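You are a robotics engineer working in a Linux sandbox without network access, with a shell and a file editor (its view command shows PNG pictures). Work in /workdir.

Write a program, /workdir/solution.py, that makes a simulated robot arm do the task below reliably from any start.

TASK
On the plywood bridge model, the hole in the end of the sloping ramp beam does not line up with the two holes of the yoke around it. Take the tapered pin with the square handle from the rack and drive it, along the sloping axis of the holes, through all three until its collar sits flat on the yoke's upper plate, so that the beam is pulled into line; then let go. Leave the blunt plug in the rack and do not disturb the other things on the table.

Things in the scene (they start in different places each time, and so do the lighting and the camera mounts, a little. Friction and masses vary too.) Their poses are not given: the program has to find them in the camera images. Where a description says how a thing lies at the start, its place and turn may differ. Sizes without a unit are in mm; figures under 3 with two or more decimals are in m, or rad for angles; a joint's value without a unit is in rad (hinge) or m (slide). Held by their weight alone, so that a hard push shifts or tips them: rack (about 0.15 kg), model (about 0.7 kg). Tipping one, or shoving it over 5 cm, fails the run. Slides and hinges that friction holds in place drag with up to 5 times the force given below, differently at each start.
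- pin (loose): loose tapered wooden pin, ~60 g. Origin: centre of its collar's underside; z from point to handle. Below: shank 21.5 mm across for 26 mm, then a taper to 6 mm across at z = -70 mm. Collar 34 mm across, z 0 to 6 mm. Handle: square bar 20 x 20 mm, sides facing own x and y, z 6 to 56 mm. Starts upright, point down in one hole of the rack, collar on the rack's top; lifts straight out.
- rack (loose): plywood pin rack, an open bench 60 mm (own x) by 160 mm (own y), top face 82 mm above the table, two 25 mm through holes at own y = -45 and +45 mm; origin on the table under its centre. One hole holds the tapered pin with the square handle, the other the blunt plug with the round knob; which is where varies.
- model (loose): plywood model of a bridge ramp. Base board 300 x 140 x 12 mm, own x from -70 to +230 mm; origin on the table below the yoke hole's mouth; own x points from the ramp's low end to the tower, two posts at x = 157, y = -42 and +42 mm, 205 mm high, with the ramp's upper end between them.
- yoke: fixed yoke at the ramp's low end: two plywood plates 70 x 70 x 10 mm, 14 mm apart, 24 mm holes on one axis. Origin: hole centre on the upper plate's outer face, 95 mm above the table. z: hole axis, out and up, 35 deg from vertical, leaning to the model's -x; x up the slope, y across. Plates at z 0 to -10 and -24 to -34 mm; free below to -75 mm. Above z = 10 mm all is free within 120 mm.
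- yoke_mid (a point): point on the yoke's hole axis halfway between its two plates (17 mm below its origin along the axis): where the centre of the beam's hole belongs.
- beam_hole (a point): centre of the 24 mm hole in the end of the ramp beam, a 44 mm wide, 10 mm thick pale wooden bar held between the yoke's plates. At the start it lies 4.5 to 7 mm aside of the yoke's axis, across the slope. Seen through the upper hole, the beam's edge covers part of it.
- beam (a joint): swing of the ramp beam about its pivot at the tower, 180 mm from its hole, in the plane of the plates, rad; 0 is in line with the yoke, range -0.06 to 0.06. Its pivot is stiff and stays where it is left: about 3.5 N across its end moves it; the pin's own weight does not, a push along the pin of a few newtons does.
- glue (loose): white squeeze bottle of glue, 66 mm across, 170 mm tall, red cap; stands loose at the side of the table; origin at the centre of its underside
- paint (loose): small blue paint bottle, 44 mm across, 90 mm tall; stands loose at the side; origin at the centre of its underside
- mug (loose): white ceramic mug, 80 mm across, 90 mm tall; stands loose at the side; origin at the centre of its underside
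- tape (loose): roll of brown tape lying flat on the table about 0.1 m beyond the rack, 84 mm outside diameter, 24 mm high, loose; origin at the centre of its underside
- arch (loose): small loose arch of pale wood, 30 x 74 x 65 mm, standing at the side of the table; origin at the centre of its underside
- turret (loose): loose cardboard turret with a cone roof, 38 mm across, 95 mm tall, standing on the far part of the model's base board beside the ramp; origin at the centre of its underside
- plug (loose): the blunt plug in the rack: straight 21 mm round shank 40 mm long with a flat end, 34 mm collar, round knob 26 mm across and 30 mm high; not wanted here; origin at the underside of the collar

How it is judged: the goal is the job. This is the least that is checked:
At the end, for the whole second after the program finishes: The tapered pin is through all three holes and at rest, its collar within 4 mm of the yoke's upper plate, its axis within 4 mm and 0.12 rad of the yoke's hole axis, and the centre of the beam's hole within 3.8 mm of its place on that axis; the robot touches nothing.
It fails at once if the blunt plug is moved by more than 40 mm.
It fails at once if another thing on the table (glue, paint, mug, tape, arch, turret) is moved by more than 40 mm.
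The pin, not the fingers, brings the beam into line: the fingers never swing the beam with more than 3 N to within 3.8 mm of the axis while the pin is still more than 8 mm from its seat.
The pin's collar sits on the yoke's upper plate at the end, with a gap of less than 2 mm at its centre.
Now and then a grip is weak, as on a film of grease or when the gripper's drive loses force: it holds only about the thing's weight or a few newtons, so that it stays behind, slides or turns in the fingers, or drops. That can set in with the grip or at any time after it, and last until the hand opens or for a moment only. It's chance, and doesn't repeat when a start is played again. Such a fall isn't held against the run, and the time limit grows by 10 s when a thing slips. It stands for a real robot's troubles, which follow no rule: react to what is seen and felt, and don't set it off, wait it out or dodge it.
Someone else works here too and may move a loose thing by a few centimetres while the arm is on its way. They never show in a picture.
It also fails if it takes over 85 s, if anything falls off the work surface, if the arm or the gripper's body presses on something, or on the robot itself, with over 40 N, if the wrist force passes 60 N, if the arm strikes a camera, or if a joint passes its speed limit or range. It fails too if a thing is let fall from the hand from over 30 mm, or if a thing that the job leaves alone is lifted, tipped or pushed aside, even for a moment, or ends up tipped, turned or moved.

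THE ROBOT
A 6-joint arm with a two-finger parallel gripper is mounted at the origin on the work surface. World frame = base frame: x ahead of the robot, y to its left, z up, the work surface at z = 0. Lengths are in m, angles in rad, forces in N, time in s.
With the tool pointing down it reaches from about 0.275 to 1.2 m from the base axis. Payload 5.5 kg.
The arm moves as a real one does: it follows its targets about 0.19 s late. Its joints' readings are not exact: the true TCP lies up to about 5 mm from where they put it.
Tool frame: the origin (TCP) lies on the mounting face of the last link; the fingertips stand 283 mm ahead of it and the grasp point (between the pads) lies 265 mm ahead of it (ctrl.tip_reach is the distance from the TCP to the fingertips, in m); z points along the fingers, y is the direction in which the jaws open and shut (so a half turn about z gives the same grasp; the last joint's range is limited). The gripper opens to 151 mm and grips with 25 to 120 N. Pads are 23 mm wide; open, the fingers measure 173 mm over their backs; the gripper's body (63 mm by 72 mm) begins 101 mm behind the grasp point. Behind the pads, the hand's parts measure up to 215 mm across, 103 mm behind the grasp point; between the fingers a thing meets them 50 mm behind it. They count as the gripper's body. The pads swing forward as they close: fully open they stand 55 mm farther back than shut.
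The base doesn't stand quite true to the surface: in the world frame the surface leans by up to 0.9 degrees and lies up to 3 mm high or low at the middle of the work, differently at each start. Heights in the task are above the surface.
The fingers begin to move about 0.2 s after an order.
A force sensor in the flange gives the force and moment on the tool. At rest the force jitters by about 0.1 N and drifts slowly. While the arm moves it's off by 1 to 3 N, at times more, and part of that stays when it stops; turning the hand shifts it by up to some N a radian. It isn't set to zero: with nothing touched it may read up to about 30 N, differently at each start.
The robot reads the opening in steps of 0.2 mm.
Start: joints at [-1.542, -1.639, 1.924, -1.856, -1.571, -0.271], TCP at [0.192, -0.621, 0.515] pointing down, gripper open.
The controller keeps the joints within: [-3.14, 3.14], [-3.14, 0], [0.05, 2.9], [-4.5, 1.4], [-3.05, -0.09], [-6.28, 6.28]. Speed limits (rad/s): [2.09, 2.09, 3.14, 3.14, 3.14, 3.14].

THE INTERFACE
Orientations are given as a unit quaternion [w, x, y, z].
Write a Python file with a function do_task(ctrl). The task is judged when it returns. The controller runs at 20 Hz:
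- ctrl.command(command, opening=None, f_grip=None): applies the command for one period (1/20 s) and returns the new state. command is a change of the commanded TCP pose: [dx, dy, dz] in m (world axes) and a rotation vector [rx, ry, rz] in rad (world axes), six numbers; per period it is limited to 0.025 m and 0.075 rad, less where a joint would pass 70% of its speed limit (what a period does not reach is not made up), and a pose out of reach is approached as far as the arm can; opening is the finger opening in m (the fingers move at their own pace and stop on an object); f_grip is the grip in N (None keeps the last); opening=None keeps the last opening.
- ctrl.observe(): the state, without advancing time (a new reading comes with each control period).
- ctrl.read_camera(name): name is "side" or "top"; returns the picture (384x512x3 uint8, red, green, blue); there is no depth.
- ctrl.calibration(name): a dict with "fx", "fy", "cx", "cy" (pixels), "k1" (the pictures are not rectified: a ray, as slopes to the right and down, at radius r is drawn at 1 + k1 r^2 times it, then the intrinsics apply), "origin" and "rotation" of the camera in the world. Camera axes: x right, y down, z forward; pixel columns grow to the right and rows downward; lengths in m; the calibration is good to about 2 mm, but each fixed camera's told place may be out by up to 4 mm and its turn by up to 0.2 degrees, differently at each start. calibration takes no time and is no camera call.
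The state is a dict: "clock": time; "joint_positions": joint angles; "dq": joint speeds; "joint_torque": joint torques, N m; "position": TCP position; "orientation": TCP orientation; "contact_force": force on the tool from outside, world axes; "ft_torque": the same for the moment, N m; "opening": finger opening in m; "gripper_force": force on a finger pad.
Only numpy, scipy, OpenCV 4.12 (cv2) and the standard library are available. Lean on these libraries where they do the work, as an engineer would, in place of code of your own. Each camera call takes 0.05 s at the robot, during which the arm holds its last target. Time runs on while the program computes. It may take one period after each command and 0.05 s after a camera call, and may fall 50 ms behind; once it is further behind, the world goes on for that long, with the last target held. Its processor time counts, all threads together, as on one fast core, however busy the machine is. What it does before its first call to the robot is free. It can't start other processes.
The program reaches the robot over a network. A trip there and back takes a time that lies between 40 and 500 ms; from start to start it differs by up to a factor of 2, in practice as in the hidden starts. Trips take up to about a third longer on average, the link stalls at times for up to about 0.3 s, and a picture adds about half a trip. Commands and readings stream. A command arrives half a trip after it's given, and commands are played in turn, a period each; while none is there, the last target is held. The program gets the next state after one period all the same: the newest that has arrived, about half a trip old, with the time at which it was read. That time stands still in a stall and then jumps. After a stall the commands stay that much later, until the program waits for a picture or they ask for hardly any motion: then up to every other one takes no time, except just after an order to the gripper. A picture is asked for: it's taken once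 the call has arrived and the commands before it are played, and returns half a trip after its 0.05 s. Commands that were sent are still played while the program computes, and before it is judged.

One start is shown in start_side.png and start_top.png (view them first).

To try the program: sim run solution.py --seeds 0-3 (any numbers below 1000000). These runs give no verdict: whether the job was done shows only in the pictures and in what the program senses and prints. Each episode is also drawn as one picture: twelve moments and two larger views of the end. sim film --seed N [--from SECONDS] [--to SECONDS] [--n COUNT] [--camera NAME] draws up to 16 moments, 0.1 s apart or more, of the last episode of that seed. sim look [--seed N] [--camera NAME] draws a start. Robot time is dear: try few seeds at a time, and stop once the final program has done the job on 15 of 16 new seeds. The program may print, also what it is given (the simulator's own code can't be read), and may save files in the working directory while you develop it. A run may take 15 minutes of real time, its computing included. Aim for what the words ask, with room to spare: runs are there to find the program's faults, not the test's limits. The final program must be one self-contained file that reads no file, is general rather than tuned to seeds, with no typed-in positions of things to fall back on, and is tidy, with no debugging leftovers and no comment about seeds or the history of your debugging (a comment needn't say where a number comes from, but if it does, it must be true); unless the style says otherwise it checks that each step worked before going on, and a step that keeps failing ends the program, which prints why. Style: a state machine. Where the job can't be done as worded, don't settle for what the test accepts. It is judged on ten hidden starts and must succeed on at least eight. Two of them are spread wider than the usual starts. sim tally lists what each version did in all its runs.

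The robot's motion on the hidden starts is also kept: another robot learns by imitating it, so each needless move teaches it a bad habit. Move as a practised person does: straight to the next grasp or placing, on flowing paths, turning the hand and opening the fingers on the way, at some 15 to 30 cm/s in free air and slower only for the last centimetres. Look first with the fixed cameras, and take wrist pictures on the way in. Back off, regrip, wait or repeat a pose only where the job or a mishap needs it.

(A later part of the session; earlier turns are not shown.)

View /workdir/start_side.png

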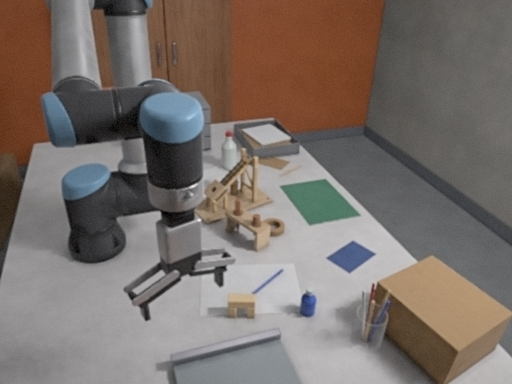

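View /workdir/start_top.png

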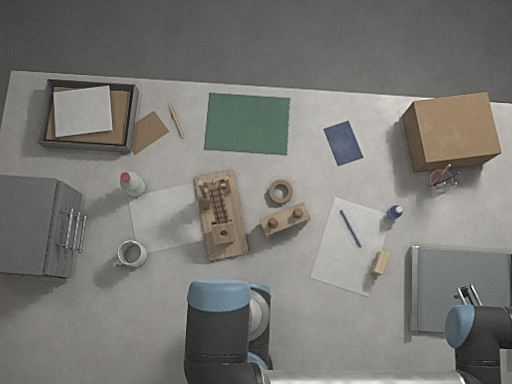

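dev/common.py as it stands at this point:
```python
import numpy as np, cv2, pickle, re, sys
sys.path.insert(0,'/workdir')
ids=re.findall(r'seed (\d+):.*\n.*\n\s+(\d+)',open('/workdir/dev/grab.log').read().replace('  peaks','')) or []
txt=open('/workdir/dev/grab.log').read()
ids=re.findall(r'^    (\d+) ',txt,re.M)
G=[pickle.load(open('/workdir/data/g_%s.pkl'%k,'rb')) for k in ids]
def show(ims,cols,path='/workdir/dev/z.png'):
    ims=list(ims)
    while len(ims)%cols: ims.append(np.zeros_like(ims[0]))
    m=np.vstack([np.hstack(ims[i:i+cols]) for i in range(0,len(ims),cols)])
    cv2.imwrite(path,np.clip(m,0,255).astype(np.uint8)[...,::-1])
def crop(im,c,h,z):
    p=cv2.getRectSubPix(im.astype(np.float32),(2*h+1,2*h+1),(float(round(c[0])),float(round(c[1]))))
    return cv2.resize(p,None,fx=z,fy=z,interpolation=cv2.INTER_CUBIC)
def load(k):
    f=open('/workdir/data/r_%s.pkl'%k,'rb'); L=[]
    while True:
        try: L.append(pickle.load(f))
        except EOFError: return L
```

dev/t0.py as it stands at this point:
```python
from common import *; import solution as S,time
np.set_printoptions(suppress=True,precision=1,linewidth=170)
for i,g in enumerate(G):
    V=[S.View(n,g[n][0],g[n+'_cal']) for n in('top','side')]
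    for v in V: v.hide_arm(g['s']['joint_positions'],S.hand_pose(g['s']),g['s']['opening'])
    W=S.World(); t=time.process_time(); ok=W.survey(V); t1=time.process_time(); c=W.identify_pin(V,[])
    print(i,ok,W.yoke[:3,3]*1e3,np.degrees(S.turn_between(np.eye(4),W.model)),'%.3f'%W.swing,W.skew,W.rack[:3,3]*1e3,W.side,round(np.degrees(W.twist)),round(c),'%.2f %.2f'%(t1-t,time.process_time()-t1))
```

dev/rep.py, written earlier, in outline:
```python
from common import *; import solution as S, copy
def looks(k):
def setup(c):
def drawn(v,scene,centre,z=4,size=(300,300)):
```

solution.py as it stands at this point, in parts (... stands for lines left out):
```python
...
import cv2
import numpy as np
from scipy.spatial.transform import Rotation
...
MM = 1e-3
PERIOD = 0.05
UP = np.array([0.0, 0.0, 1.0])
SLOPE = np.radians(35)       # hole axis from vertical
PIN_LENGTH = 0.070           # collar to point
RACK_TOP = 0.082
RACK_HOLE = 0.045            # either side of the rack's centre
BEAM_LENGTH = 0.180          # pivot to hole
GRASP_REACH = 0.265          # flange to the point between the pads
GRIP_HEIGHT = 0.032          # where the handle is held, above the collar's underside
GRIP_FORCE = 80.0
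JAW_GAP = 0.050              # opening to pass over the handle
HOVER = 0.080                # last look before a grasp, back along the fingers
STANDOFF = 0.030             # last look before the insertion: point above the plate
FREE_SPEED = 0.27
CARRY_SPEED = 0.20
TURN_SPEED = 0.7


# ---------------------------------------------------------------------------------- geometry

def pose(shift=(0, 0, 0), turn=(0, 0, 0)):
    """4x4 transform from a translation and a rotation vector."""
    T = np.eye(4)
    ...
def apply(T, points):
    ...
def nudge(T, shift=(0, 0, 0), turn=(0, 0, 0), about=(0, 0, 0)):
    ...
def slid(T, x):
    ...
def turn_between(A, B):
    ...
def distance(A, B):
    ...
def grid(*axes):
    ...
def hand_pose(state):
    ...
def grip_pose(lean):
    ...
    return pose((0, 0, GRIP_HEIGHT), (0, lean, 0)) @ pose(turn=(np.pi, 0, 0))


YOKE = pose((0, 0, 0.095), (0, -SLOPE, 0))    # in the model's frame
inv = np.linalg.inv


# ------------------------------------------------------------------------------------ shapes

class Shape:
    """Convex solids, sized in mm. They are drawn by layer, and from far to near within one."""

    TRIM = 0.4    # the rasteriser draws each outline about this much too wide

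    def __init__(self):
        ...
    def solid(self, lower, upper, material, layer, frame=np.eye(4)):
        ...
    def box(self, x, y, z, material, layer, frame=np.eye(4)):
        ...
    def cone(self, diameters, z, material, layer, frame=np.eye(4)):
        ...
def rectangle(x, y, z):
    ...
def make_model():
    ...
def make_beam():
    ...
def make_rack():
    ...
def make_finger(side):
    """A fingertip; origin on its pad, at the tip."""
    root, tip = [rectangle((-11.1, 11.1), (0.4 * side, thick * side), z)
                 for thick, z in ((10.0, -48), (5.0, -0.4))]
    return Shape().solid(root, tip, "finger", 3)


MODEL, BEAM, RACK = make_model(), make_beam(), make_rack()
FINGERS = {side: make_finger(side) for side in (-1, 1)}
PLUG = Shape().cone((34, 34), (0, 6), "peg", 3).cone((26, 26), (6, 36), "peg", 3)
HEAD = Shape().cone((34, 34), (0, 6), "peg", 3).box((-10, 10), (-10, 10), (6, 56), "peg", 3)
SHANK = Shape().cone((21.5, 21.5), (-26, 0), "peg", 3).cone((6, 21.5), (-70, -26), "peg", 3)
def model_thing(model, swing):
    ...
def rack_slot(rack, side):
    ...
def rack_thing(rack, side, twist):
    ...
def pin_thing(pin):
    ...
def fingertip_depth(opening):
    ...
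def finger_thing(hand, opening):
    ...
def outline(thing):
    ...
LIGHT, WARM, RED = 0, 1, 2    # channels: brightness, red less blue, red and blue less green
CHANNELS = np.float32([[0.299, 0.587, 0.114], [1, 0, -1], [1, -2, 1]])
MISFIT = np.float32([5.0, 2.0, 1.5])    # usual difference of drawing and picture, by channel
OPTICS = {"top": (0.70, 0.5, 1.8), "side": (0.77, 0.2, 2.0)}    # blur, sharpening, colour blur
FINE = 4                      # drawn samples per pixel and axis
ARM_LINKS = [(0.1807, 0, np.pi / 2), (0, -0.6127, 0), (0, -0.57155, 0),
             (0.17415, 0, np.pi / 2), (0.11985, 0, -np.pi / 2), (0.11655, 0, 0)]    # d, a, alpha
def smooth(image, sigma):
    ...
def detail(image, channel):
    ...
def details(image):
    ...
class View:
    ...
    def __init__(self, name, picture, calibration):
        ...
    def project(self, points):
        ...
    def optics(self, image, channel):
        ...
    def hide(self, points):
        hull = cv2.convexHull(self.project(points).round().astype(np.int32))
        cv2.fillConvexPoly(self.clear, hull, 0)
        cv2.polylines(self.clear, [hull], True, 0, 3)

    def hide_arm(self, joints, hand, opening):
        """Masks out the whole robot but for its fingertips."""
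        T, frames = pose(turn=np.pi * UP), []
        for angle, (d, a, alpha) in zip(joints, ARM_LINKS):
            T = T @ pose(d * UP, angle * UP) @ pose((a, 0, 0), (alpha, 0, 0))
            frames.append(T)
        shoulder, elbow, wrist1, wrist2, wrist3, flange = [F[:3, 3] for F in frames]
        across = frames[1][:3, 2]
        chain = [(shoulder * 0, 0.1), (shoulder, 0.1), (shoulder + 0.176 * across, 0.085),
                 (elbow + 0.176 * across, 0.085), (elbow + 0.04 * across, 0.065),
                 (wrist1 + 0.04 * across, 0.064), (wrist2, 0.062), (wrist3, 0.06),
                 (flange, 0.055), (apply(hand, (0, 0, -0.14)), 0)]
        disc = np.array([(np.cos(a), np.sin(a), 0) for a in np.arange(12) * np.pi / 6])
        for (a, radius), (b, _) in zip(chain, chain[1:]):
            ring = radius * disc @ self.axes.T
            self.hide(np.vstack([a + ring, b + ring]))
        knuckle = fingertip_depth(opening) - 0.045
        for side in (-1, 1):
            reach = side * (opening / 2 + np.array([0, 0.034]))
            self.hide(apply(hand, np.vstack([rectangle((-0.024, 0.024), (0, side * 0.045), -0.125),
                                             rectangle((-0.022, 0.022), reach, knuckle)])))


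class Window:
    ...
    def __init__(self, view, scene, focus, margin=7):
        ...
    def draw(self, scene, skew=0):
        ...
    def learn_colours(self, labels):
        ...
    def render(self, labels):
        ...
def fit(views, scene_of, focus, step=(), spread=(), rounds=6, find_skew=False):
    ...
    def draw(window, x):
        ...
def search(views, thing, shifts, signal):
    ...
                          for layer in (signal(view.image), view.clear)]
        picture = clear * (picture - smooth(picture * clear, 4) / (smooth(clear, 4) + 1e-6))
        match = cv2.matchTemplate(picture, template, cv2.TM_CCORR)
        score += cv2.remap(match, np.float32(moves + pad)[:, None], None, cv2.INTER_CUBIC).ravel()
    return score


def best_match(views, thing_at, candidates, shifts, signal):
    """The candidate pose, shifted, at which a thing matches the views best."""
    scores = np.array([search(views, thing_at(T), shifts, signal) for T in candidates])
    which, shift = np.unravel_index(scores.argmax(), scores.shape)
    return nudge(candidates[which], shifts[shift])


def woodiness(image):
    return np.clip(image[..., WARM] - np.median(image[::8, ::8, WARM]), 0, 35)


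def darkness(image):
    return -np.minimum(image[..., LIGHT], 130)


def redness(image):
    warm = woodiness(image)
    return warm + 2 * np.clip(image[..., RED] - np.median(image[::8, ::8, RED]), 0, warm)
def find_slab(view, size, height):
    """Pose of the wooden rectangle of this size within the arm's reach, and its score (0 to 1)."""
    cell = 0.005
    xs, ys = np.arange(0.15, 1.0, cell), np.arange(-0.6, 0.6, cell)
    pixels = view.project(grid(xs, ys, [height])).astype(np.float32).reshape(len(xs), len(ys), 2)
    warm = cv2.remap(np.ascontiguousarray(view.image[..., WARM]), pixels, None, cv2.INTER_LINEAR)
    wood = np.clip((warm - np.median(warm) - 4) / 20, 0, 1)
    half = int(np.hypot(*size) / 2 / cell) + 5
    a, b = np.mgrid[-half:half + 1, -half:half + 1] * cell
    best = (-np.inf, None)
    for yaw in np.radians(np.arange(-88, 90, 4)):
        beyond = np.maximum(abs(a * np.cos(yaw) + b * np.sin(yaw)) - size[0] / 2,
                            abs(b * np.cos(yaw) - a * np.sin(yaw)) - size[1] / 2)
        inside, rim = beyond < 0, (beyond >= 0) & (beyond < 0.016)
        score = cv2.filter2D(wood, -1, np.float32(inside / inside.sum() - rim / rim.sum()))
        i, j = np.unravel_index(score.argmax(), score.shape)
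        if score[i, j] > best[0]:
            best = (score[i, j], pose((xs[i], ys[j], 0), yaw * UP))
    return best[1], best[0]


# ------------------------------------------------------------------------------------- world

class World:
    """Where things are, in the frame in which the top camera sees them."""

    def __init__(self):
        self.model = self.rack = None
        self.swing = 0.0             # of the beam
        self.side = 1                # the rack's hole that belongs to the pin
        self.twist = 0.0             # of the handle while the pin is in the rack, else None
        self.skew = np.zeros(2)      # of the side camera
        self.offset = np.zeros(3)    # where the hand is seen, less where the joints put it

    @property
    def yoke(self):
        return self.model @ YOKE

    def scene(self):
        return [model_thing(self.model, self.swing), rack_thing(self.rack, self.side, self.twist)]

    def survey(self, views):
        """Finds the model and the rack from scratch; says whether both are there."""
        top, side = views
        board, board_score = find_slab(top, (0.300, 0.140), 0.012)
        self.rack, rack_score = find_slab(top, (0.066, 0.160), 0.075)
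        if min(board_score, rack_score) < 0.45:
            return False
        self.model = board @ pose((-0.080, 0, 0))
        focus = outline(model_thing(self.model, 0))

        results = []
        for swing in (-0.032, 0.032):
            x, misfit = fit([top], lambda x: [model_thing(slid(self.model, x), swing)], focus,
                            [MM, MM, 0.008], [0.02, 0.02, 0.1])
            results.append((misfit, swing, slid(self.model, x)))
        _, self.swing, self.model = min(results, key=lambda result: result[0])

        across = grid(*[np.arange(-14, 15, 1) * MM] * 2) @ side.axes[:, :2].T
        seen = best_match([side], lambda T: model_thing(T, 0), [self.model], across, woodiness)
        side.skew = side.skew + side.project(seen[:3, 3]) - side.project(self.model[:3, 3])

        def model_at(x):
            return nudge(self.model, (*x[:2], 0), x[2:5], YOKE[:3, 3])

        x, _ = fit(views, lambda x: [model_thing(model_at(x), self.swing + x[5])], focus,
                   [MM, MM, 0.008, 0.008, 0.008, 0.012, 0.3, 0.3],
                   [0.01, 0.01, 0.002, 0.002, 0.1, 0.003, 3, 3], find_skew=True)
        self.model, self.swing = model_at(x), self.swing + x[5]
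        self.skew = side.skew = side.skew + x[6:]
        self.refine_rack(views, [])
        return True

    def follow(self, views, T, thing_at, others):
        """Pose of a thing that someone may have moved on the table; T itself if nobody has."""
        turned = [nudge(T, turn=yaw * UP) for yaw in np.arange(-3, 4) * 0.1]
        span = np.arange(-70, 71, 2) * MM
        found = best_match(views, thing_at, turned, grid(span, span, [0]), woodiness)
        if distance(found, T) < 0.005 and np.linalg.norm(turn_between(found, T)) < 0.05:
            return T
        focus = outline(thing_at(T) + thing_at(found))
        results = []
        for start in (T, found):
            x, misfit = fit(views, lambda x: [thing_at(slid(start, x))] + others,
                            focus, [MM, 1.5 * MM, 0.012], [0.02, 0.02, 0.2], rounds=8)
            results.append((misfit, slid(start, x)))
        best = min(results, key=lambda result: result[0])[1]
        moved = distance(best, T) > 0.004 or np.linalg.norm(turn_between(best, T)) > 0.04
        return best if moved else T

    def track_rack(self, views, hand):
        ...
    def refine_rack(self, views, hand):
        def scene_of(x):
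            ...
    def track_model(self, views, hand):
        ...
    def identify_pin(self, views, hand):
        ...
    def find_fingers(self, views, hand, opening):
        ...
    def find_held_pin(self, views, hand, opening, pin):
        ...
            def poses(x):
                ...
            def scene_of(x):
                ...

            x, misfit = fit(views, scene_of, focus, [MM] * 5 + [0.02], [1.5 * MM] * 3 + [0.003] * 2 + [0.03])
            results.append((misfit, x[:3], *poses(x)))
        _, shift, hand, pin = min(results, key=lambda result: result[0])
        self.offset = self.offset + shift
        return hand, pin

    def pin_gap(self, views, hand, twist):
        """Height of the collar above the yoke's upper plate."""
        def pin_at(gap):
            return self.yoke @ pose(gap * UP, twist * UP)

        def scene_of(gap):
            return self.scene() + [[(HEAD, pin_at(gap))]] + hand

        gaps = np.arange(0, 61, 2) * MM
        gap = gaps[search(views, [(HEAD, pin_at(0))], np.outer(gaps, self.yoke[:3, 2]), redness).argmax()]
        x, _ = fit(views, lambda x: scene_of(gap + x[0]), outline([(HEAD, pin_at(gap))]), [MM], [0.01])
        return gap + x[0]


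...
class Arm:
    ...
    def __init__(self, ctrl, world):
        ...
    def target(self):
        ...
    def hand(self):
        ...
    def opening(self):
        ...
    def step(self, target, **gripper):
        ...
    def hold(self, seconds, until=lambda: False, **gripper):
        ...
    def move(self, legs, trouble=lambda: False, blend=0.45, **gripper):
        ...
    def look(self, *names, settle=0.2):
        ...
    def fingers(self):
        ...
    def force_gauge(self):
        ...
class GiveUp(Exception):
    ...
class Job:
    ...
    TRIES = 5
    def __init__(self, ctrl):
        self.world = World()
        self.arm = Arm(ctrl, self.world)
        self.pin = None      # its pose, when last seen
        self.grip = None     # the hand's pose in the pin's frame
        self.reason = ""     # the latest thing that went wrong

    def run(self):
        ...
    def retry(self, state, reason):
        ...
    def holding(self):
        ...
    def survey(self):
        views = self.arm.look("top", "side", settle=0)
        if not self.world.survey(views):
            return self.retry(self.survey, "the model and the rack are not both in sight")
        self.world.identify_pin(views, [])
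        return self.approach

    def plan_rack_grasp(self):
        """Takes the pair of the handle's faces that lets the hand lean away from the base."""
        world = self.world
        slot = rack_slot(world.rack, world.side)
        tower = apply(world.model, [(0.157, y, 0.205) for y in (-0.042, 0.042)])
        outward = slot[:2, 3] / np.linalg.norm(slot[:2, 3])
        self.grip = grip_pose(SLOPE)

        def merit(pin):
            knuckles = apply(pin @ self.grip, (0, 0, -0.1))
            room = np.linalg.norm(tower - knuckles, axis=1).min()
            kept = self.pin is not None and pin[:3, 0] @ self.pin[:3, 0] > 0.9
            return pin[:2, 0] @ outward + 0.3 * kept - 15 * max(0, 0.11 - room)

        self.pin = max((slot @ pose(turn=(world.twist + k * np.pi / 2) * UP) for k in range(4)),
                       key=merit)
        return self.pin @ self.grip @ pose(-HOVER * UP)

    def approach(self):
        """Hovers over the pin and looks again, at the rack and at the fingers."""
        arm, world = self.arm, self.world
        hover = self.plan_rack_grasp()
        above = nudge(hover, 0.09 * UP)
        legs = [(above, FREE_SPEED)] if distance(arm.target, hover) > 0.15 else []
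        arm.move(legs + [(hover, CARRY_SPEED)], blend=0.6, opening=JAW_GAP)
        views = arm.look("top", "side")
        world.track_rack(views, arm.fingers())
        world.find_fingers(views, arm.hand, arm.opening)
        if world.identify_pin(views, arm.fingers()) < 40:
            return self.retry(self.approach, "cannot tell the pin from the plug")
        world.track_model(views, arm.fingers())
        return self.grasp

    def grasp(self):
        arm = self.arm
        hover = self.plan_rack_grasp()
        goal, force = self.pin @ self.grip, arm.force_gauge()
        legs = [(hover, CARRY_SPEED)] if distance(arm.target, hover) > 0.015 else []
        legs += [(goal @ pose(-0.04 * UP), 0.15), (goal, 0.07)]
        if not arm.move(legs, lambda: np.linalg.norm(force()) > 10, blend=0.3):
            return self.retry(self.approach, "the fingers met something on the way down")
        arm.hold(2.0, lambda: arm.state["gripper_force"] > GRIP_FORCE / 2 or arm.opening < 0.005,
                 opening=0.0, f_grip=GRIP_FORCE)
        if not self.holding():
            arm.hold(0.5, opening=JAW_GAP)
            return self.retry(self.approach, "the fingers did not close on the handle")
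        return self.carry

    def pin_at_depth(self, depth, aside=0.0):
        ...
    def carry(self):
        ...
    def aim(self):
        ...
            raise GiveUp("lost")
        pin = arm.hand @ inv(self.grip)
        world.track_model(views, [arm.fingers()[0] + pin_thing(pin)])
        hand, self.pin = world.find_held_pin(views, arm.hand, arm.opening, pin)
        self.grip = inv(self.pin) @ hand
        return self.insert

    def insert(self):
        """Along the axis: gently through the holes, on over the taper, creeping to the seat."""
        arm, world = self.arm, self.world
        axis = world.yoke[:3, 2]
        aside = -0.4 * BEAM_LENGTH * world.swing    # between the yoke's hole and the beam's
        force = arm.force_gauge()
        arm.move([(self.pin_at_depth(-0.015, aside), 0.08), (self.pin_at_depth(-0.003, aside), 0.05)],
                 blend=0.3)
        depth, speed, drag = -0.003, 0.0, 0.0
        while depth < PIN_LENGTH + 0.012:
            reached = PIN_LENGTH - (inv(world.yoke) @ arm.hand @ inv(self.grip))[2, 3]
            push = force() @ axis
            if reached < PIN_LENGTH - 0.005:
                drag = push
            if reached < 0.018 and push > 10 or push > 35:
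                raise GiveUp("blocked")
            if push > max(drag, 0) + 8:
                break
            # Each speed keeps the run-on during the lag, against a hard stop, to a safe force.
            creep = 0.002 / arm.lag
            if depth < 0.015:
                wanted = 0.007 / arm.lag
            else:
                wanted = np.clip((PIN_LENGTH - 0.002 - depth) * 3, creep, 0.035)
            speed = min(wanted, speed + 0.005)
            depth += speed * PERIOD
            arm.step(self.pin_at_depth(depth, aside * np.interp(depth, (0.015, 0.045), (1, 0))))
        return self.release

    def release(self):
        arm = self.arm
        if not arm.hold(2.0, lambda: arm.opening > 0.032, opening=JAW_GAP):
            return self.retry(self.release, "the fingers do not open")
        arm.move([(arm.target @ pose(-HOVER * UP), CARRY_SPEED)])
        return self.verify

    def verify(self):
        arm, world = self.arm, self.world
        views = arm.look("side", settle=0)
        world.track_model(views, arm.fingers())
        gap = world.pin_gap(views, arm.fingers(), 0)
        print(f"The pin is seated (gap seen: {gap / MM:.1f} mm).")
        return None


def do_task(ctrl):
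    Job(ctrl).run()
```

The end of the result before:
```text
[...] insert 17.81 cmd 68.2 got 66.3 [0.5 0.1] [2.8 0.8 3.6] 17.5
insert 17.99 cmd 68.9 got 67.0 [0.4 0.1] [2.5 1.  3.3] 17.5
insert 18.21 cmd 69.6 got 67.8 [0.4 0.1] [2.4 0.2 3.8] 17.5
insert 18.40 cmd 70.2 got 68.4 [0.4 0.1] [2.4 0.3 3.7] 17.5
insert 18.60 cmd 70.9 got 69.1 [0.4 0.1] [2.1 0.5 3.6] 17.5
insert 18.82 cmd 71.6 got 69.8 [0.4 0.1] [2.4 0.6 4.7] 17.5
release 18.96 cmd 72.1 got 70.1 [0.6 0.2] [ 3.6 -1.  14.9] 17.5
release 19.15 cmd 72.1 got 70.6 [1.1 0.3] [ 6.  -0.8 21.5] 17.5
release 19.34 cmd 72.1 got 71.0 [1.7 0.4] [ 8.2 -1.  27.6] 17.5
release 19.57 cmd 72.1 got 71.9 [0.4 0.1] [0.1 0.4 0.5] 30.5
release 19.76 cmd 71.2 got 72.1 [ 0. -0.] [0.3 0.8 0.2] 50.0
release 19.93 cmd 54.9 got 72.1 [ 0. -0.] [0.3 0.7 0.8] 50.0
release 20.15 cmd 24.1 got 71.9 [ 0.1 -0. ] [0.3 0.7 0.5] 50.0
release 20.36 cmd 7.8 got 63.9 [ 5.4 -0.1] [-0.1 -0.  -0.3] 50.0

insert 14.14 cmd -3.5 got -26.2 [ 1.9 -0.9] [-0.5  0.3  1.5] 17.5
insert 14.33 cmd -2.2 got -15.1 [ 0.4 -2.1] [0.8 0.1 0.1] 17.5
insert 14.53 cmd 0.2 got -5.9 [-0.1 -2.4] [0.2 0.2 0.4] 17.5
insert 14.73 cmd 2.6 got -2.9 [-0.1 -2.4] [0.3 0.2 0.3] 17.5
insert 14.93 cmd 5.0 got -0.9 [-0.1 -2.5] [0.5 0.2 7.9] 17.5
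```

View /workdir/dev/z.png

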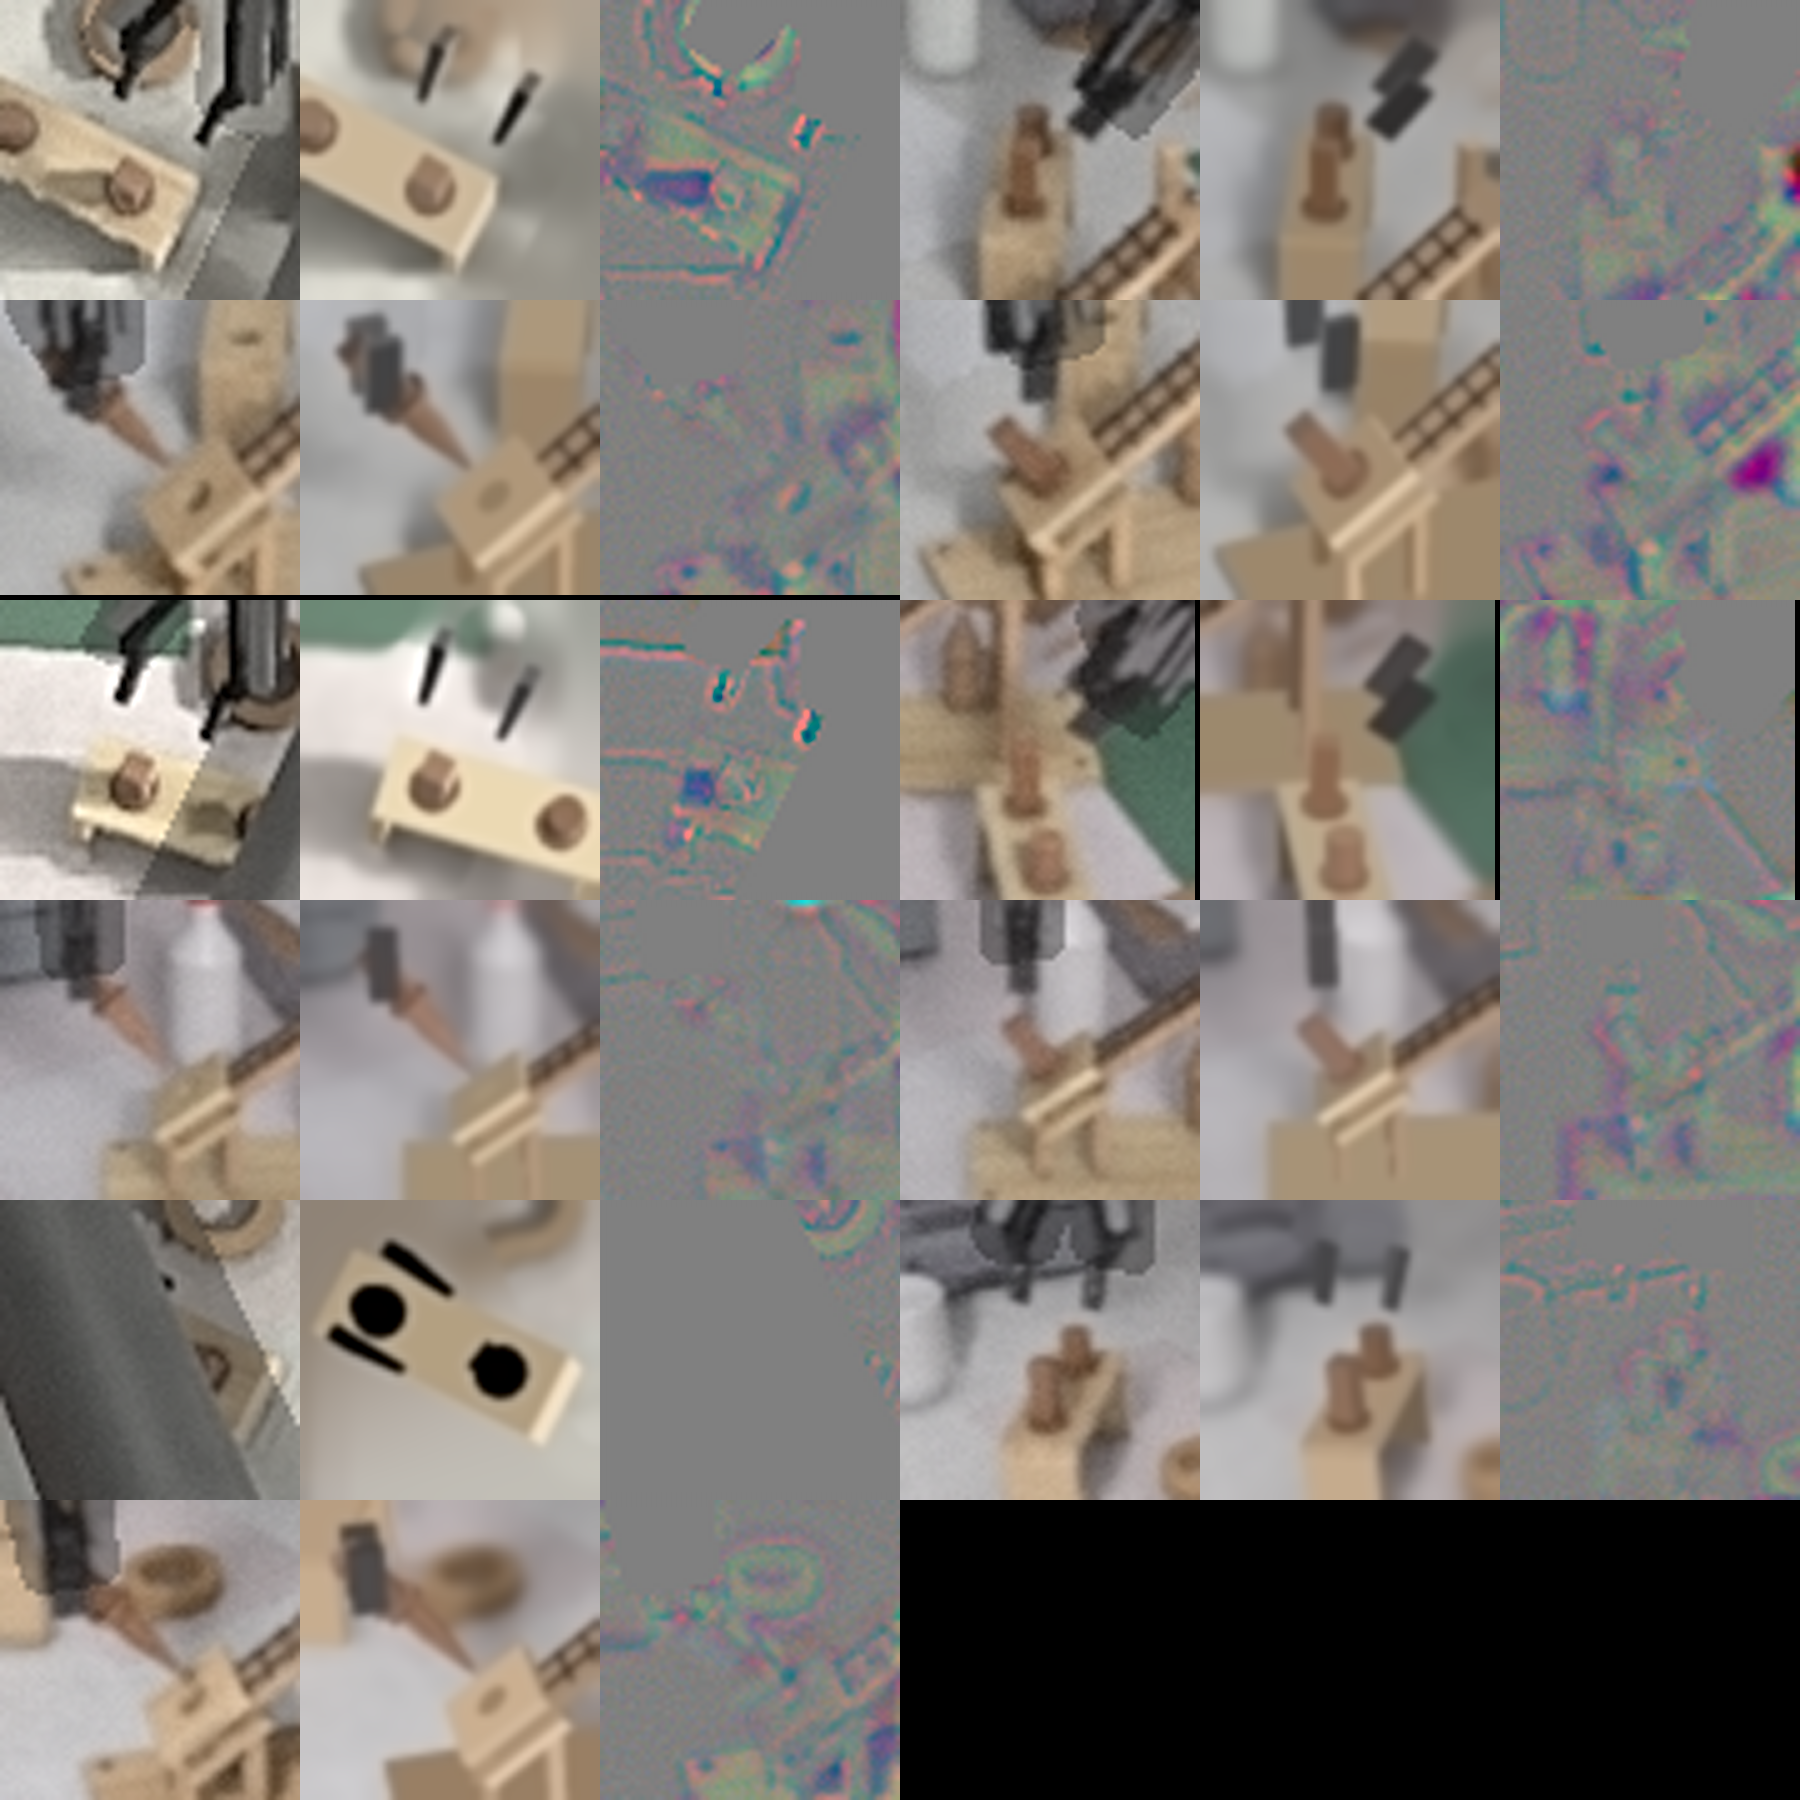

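```bash
cd /workdir/dev; cat > kin.py <<'E'
from common import *; import solution as S
from scipy.optimize import least_squares
def fk(q):
    T=S.pose(turn=np.pi*S.UP)
    for a,(d,l,al) in zip(q,S.ARM_LINKS): T=T@S.pose(d*S.UP,a*S.UP)@S.pose((l,0,0),(al,0,0))
    return T@S.pose((0,0,.265),(0,0,-np.pi/2))
def ik(H,q0=None):
    if q0 is None:
        w=S.apply(H,(0,0,-.38)); b=np.arctan2(w[1],w[0])-np.arcsin(min(1,.174/np.hypot(*w[:2]))); q0=[b,-1.6,1.9,-1.85,-1.57,-.271+(b+1.542)-(np.arctan2(H[1,0],H[0,0])+1.271)]
    r=least_squares(lambda q:np.r_[(fk(q)-H)[:3,3],.3*S.turn_between(H,fk(q))],q0); return r.x,r.cost
if __name__=='__main__':
  for x,y in [(.38,.25),(.38,0),(.38,-.25),(.5,.28),(.5,.1),(.5,-.1),(.5,-.28),(.65,.25),(.65,0),(.65,-.25)]:
    row=''
    for h in range(-75,50,15):
        pin=S.pose((x,y,.082),S.UP*np.radians(h)); H=pin@S.grip_pose(S.SLOPE)@S.pose(-.08*S.UP); q,c=ik(H); row+=' |%4d'%h
        for n in('top','side'):
            m=[]
            for g in (G[0],G[6],G[7]):
                v=S.View(n,g[n][0],g[n+'_cal']); v.hide_arm(q,H,.05)
                f=lambda P:v.clear[tuple(v.project(P).round().astype(int).T[::-1])].mean()
                m.append((f(S.apply(H,S.grid([-.008,0,.008],[-.028,.028],[.012,.006,0]))),f(S.apply(pin,S.grid([-.015,.015],[-.015,.015],[0,.03,.05])))))
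            row+=' %d%d'%tuple(np.min(m,0)*9)
    print('%.2f %5.2f'%(x,y),row)
E
python3 kin.py
```

```text
0.38  0.25  | -75 19 27 | -60 19 18 | -45 49 29 | -30 49 39 | -15 49 59 |   0 36 99 |  15 30 99 |  30 00 99 |  45 00 99
0.38  0.00  | -75 39 27 | -60 49 07 | -45 59 29 | -30 49 49 | -15 24 59 |   0 00 89 |  15 00 99 |  30 00 99 |  45 00 99
0.38 -0.25  | -75 69 05 | -60 69 06 | -45 79 19 | -30 32 39 | -15 00 69 |   0 00 99 |  15 00 99 |  30 00 99 |  45 04 99
0.50  0.28  | -75 29 38 | -60 49 08 | -45 49 29 | -30 69 49 | -15 69 69 |   0 46 99 |  15 40 99 |  30 00 99 |  45 00 99
0.50  0.10  | -75 39 28 | -60 49 08 | -45 59 39 | -30 69 49 | -15 69 69 |   0 30 99 |  15 00 99 |  30 00 99 |  45 00 99
0.50 -0.10  | -75 59 16 | -60 69 08 | -45 69 29 | -30 69 39 | -15 30 79 |   0 00 99 |  15 00 99 |  30 00 99 |  45 02 99
0.50 -0.28  | -75 79 06 | -60 79 08 | -45 89 39 | -30 44 49 | -15 00 89 |   0 00 99 |  15 00 99 |  30 00 99 |  45 04 99
0.65  0.25  | -75 49 18 | -60 59 09 | -45 79 39 | -30 79 49 | -15 79 89 |   0 44 99 |  15 00 99 |  30 00 99 |  45 00 99
0.65  0.00  | -75 69 07 | -60 69 19 | -45 79 39 | -30 89 49 | -15 44 89 |   0 40 99 |  15 00 99 |  30 00 99 |  45 00 99
0.65 -0.25  | -75 89 07 | -60 89 19 | -45 89 39 | -30 99 59 | -15 40 99 |   0 00 99 |  15 00 99 |  30 00 99 |  45 04 99
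```

```bash
cd /workdir; python3 - <<'E'
s=open('solution.py').read()
def rep(a,b,n=1):
    global s
    assert s.count(a)>=1,a
    s=s.replace(a,b)
def between(a,b,new):
    global s
    i=s.index(a); j=s.index(b,i); s=s[:i]+new+s[j:]
rep("GRIP_FORCE = 80.0","GRIP_FORCE = 70.0")
rep("TURN_SPEED = 0.7","TURN_SPEED = 0.85")
rep("cv2.polylines(self.clear, [hull], True, 0, 3)","cv2.polylines(self.clear, [hull], True, 0, 2)")
rep("np.array([0, 0.034])","np.array([0, 0.030])")
rep("rectangle((-0.022, 0.022), reach, knuckle)","rectangle((-0.019, 0.019), reach, knuckle)")
rep("((10.0, -48), (5.0, -0.4))","((10.0, -48), (5.6, -0.4))")
between("def best_match","def woodiness",'''def best_match(views, thing_at, candidates, shifts, signal):
    """The candidate pose, shifted, at which a thing matches the views best.

    Of shifts that look alike, as along one camera's line of sight, the shortest is taken.
    """
    scores = np.array([search(views, thing_at(T), shifts, signal) for T in candidates])
    length = (shifts ** 2).sum(1)
    scores = scores * (1 - 0.2 * length / length.max())
    which, shift = np.unravel_index(scores.argmax(), scores.shape)
    return nudge(candidates[which], shifts[shift])


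''')
between("    @property\n    def yoke","    def scene",'''    @property
    def yoke(self):
        """The yoke's frame, without the slight lean that the model is given to fit the pictures."""
        return pose(apply(self.model, YOKE[:3, 3]), heading(self.model) * UP) @ pose(turn=(0, -SLOPE, 0))

''')
rep("def grid(",'''def heading(T):
    return np.arctan2(T[1, 0], T[0, 0])


def grid(''')
between("        results = []\n        for swing in","        across = grid(",'''        def model_at(x):
            return nudge(self.model, (*x[:2], 0), x[2:5], YOKE[:3, 3])

        step, spread = [MM, MM, 0.008, 0.008, 0.008], [0.01, 0.01, 0.005, 0.002, 0.1]
        results = []
        for swing in (-0.032, 0.032):
            x, misfit = fit([top], lambda x: [model_thing(model_at(x), swing)], focus, step, spread)
            results.append((misfit, swing, model_at(x)))
        _, self.swing, self.model = min(results, key=lambda result: result[0])

''')
between("        def model_at(x):\n            return nudge(self.model, (*x[:2], 0), x[2:5], YOKE[:3, 3])\n\n        x, _ = fit(views","        self.refine_rack(views, [])",'''        x, _ = fit(views, lambda x: [model_thing(model_at(x), self.swing)], focus,
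                   step + [0.3, 0.3], spread + [3, 3], rounds=4, find_skew=True)
        self.model = model_at(x)
        self.skew = side.skew = side.skew + x[5:]
''')
between("    def pin_gap","# ------------------------------------------------------------------------------------"+"--- arm",'''    def find_inserted_pin(self, views, hand):
        """Pose of the pin as it stands in the yoke."""
        gaps = np.outer(np.arange(-2, 61, 2) * MM, self.yoke[:3, 2])
        start = best_match(views, lambda T: [(HEAD, T)], [self.yoke], gaps, redness)

        def pin_at(x):
            return start @ pose(x[:3], (0, x[3], 0))

        x, _ = fit(views, lambda x: self.scene() + [[(HEAD, pin_at(x))]] + hand,
                   outline([(HEAD, start)]), [MM, MM, MM, 0.03], [MM, MM, 0.01, 0.04])
        return pin_at(x)


''')
between("    def plan_rack_grasp","    def approach",'''    def plan_rack_grasp(self):
        """Chooses the handle's faces to grip, and returns the pose from which to look first.

        There the hand leans to the right of straight outward: that keeps the forearm out of the
        top camera's line of sight, and the hand out of the side camera's.
        """
        world = self.world
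        slot = rack_slot(world.rack, world.side)
        in_sight = np.radians(-28) + 0.4 * np.arctan2(slot[1, 3], slot[0, 3])
        tower = apply(world.model, [(0.157, y, 0.205) for y in (-0.042, 0.042)])
        self.grip = grip_pose(SLOPE)

        def merit(pin):
            room = np.linalg.norm(tower - apply(pin @ self.grip, (0, 0, -0.1)), axis=1).min()
            return np.cos(heading(pin) - in_sight - 0.35) - 15 * max(0, 0.10 - room)

        self.pin = max((slot @ pose(turn=(world.twist + k * np.pi / 2) * UP) for k in range(4)),
                       key=merit)
        lean_to = np.clip(heading(self.pin), in_sight - 0.15, in_sight)
        return pose(slot[:3, 3], lean_to * UP) @ self.grip @ pose(-HOVER * UP)

''')
between("        hover = self.plan_rack_grasp()\n        goal, force","        if not arm.move(legs, lambda: np.linalg.norm(force()) > 10",'''        self.plan_rack_grasp()
        goal, force = self.pin @ self.grip, arm.force_gauge()
        legs = [(goal @ pose(-0.07 * UP), CARRY_SPEED), (goal @ pose(-0.025 * UP), 0.12), (goal, 0.06)]
''')
between("    def insert(self)","    def release",'''    def insert(self):
        """Along the axis: gently through the holes, on over the taper, creeping to the seat."""
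        arm, world = self.arm, self.world
        axis = world.yoke[:3, 2]
        aside = -0.4 * BEAM_LENGTH * world.swing    # between the yoke's hole and the beam's
        force = arm.force_gauge()
        arm.move([(self.pin_at_depth(-0.020, aside), 0.10)], blend=0.3) \\
            if distance(arm.target, self.pin_at_depth(-STANDOFF, aside)) > 0.012 else None
        off_axis = inv(world.yoke) @ arm.target @ inv(self.grip)
        depth = first = PIN_LENGTH - off_axis[2, 3]
        start = arm.target
        speed, drag = 0.0, 0.0
        # Each speed keeps the run-on during the lag, against a hard stop, to a safe force.
        entry, creep = 0.0055 / max(arm.lag - 0.15, 0.3), 0.0015 / arm.lag
        while depth < PIN_LENGTH + 0.012:
            reached = PIN_LENGTH - (inv(world.yoke) @ arm.hand @ inv(self.grip))[2, 3]
            push = force() @ axis
            if reached < PIN_LENGTH - 0.005:
                drag = push
            if not self.holding():
                raise GiveUp("lost")
            if push > (7 if reached < 0.018 else 35):
                self.blocked_at = reached
                return self.retry(self.back_out, f"the pin is blocked {reached / MM:.0f} mm in")
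            if push > max(drag, 0) + 6:
                arm.step(self.pin_at_depth(depth - 0.001))
                break
            if depth < 0.015:
                wanted = np.clip((-0.002 - depth) * 6, entry, 0.06)
            else:
                wanted = np.clip((PIN_LENGTH - 0.0015 - depth) * 4, creep, 0.035)
            speed = min(wanted, speed + 0.008)
            depth += speed * PERIOD
            target = self.pin_at_depth(depth, aside * np.interp(depth, (0.015, 0.045), (1, 0)))
            left = 0.5 + 0.5 * np.cos(np.pi * np.clip((depth - first) / (-0.004 - first), 0, 1))
            first_target = self.pin_at_depth(first, aside)
            arm.step(nudge(target, left * (start - first_target)[:3, 3],
                           left * turn_between(first_target, start)))
        return self.release

    def back_out(self):
        """Draws the pin back and revises where it is across the slope, which is seen least well."""
        arm, world = self.arm, self.world
        arm.move([(self.pin_at_depth(-STANDOFF), 0.08)], blend=0.2)
        self.misses += 1
        to_beam = -np.sign(world.swing) * world.yoke[:3, 1]
        if self.blocked_at > 0.006:    # on the beam's edge
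            error = -0.004 * to_beam
        else:                          # on the plate: first on the side aimed for, then the other
            error = (0.007 if self.misses % 2 else -0.016) * to_beam
        world.offset = world.offset + error
        return self.aim

''')
rep("        self.reason = \"\" ","        self.blocked_at, self.misses = 0.0, 0\n        self.reason = \"\" ")
rep("gap = world.pin_gap(views, arm.fingers(), 0)","self.pin = world.find_inserted_pin(views, arm.fingers())\n        gap = (inv(world.yoke) @ self.pin)[2, 3]")
open('solution.py','w').write(s)
E
cd dev; OMP_NUM_THREADS=1 OPENBLAS_NUM_THREADS=1 python3 t0.py; python3 -c "
from rep import *
for k in (1702299,1901648):
    c=looks(k)[-1]; W,V,h,op=setup(c); f=[S.finger_thing(h,op)]; W.track_model(V,f); P=np.linalg.inv(W.yoke)@W.find_inserted_pin(V,f); print(P[:3,3]*1e3,np.degrees(S.turn_between(np.eye(4),P)))
"; cd ..;  sim run dev/wrap.py --seeds 5-9
```

```text
0 True [450.8 190.2  95. ] [ -0.3   0.  -16.8] 0.032 [-1.1 -0.2] [422.3 -94.2  -0.1] -1 40 373 0.95 0.17
1 True [ 441.2 -200.4   95. ] [ 0.2  0.5 15.5] 0.032 [3.  1.8] [558.1  65.   -0.4] 1 -21 440 1.07 0.12
2 True [489.5 129.1  95. ] [ -0.2  -0.1 -14. ] 0.032 [-1.2 -0.6] [ 525.6 -107.5    0.2] 1 -5 512 0.62 0.08
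3 True [ 432.9 -166.6   95. ] [-0.2 -0.3  2.9] 0.032 [-0.1  1.6] [559.3  71.2   0.5] -1 -3 492 0.70 0.11
4 True [533.1 190.4  95. ] [ -0.8   0.2 -14.6] 0.032 [-0.3 -0.7] [ 605.6 -108.3    2.9] 1 -8 623 0.72 0.09
5 True [428.1 -89.   95. ] [ 0.3  0.1 -7.8] 0.032 [ 0.3 -0. ] [403.1 244.   -0.8] -1 -3 39 0.58 0.06
6 True [491.2  81.6  95. ] [-0.5 -0.2 -4.7] 0.032 [ 0.5 -1.1] [ 466.6 -114.6    4.1] 1 -41 295 0.60 0.10
7 True [ 440.2 -138.4   95. ] [-0.1 -0.2 -9.4] 0.032 [-1.3 -0. ] [518.7 126.6   2.8] -1 -22 470 0.70 0.10
8 True [429.5 178.7  95. ] [-0.8  0.2  9.7] 0.032 [-0.1  1.2] [ 523.9 -190.4    1.4] -1 -22 625 0.70 0.09
9 True [ 523.4 -126.7   95. ] [-0.5  0.3  9.3] 0.032 [-2.9  0.2] [554.3  62.3  -0.6] 1 -27 477 0.70 0.09
10 True [464.6 157.8  95. ] [ -0.4   0.3 -12.4] 0.032 [-0.8 -1.9] [ 463.3 -164.3    0.6] 1 2 663 0.72 0.09
11 True [380.7 169.2  95. ] [ -0.6  -0.1 -16.1] -0.032 [ 1.2 -0.3] [ 539.1 -130.     1.3] 1 6 520 0.73 0.09
[-0.2  0.2 -2.4] [-0. -1. -0.]
[0.7 0.3 0.6] [-0.   1.8 -0. ]
seed 5: ran (22.37 s, 1.24 s of it while the program computed)
  peaks (forces smoothed over 0.04 s; joint_speed as a share of its limit): {'wrist_N': 38.3, 'joint_speed': 0.46}
  printed:
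    id 1831872
      0.0 survey yoke [427.9 -88.9  95. ] sw 0.032 rack [402.7 243.7   0.5] side -1 tw -5 off [0. 0. 0.] lag 0.54
      0.8 approach yoke [428.7 -88.5  94.7] sw 0.032 rack [401.4 242.8   5.9] side -1 tw -13 off [-2.8 -0.3  2.4] lag 0.54
      6.8 grasp open 17.9 gf 68
     10.5 carry open 17.9 gf 69
     13.4 aim yoke [428.8 -88.3  94.5] sw 0.032 rack [401.4 242.8   5.9] side -1 tw None off [-3.3 -1.2  1.5] lag 0.54 grip [-0.8  0.  31.1] 34.4
     14.2 insert open 17.9 gf 72
     18.7 release 
    The pin is seated (gap seen: 5.2 mm).
     20.2 verify yoke [429.  -88.7  95.6] sw 0.032 rack [401.4 242.8   5.9] side -1 tw None off [-3.3 -1.2  1.5] lag 0.54
seed 6: ran (20.08 s, 1.07 s of it while the program computed)
  peaks (forces smoothed over 0.04 s; joint_speed as a share of its limit): {'wrist_N': 32.69, 'joint_speed': 0.22}
  printed:
    id 2297039
      0.0 survey yoke [491.3  81.8  95. ] sw 0.032 rack [ 466.6 -114.6    4.2] side 1 tw -43 off [0. 0. 0.] lag 0.53
      0.8 approach yoke [490.9  81.3  95.4] sw 0.032 rack [ 466.3 -114.5    4.7] side 1 tw -43 off [-2.4 -3.4 -3.1] lag 0.54
      5.9 grasp open 18.1 gf 68
      8.3 carry open 18.1 gf 69
     10.9 aim yoke [490.8  81.6  95.6] sw 0.032 rack [ 466.3 -114.5    4.7] side 1 tw None off [-1.8 -3.8 -3.5] lag 0.54 grip [-1.2  0.  34.1] 34.0
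     11.7 insert open 18.1 gf 71
     16.4 release 
    The pin is seated (gap seen: 0.2 mm).
     18.0 verify yoke [491.3  82.   96.1] sw 0.032 rack [ 466.3 -114.5    4.7] side 1 tw None off [-1.8 -3.8 -3.5] lag 0.54
seed 7: stopped at 19.25 s: the force at the wrist passed 60 N (19.25 s, 1.22 s of it while the program computed)
  peaks (forces smoothed over 0.04 s; joint_speed as a share of its limit): {'wrist_N': 60.01, 'joint_speed': 0.38}
  printed:
    id 1587081
      0.0 survey yoke [ 440.2 -138.5   95. ] sw 0.032 rack [518.7 126.5   3. ] side -1 tw -23 off [0. 0. 0.] lag 0.62
      1.0 approach yoke [ 440.2 -137.3   94.3] sw 0.032 rack [519.1 126.5   2.7] side -1 tw -18 off [-1.2 -1.2 -1.5] lag 0.61
      7.1 grasp open 17.7 gf 70
     10.3 carry open 17.7 gf 70
     13.3 aim yoke [ 440.2 -137.1   94.1] sw 0.032 rack [519.1 126.5   2.7] side -1 tw None off [-1.4 -1.3 -1.3] lag 0.61 grip [-2.5  0.  26.8] 34.5
    18.9 s: the pin is blocked 65 mm in
     14.2 insert open 17.7 gf 75
seed 8: ran (23.93 s, 1.14 s of it while the program computed)
  peaks (forces smoothed over 0.04 s; joint_speed as a share of its limit): {'wrist_N': 22.95, 'joint_speed': 0.22}
  printed:
    id 2139966
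      0.0 survey yoke [429.5 178.8  95. ] sw 0.032 rack [ 523.9 -190.4    1.5] side -1 tw -21 off [0. 0. 0.] lag 0.68
      1.2 approach yoke [429.6 178.6  95.4] sw 0.032 rack [ 523.7 -190.5    0.9] side -1 tw -19 off [-0.6 -2.1 -3.3] lag 0.68
      6.3 grasp open 17.7 gf 70
      9.1 carry open 17.7 gf 70
     12.8 aim yoke [429.2 178.2  95.7] sw 0.032 rack [ 523.7 -190.5    0.9] side -1 tw None off [ 0.2 -2.2 -3. ] lag 0.68 grip [-2.5 -0.  32.6] 34.4
     13.7 insert open 17.7 gf 71
     20.1 release 
    The pin is seated (gap seen: 0.8 mm).
     21.7 verify yoke [429.4 178.2  96. ] sw 0.032 rack [ 523.7 -190.5    0.9] side -1 tw None off [ 0.2 -2.2 -3. ] lag 0.68
seed 9: ran (22.4 s, 1.16 s of it while the program computed)
  peaks (forces smoothed over 0.04 s; joint_speed as a share of its limit): {'wrist_N': 18.49, 'joint_speed': 0.3}
  printed:
    id 1998297
      0.0 survey yoke [ 523.4 -126.7   95. ] sw 0.032 rack [554.4  62.4  -0.9] side 1 tw -28 off [0. 0. 0.] lag 0.58
      1.0 approach yoke [ 523.1 -126.7   95.2] sw 0.032 rack [554.4  63.1  -1.3] side 1 tw -28 off [ 4.6  0.9 -2.3] lag 0.61
      7.0 grasp open 17.7 gf 69
      9.3 carry open 17.7 gf 69
     12.2 aim yoke [ 522.8 -126.8   95.3] sw 0.032 rack [554.4  63.1  -1.3] side 1 tw None off [ 4.1  1.  -3. ] lag 0.61 grip [-0.   0.  30.8] 34.8
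     13.0 insert open 17.7 gf 70
     18.7 release 
    The pin is seated (gap seen: 0.3 mm).
     20.3 verify yoke [ 523.1 -125.8   95.2] sw 0.032 rack [554.4  63.1  -1.3] side 1 tw None off [ 4.1  1.  -3. ] lag 0.61
seed 5 drawn, picture: /workdir/pics/film_24_5.png
seed 6 drawn, picture: /workdir/pics/film_24_6.png
seed 7 drawn, picture: /workdir/pics/film_24_7.png
seed 8 drawn, picture: /workdir/pics/film_24_8.png
seed 9 drawn, picture: /workdir/pics/film_24_9.png
5 run
```

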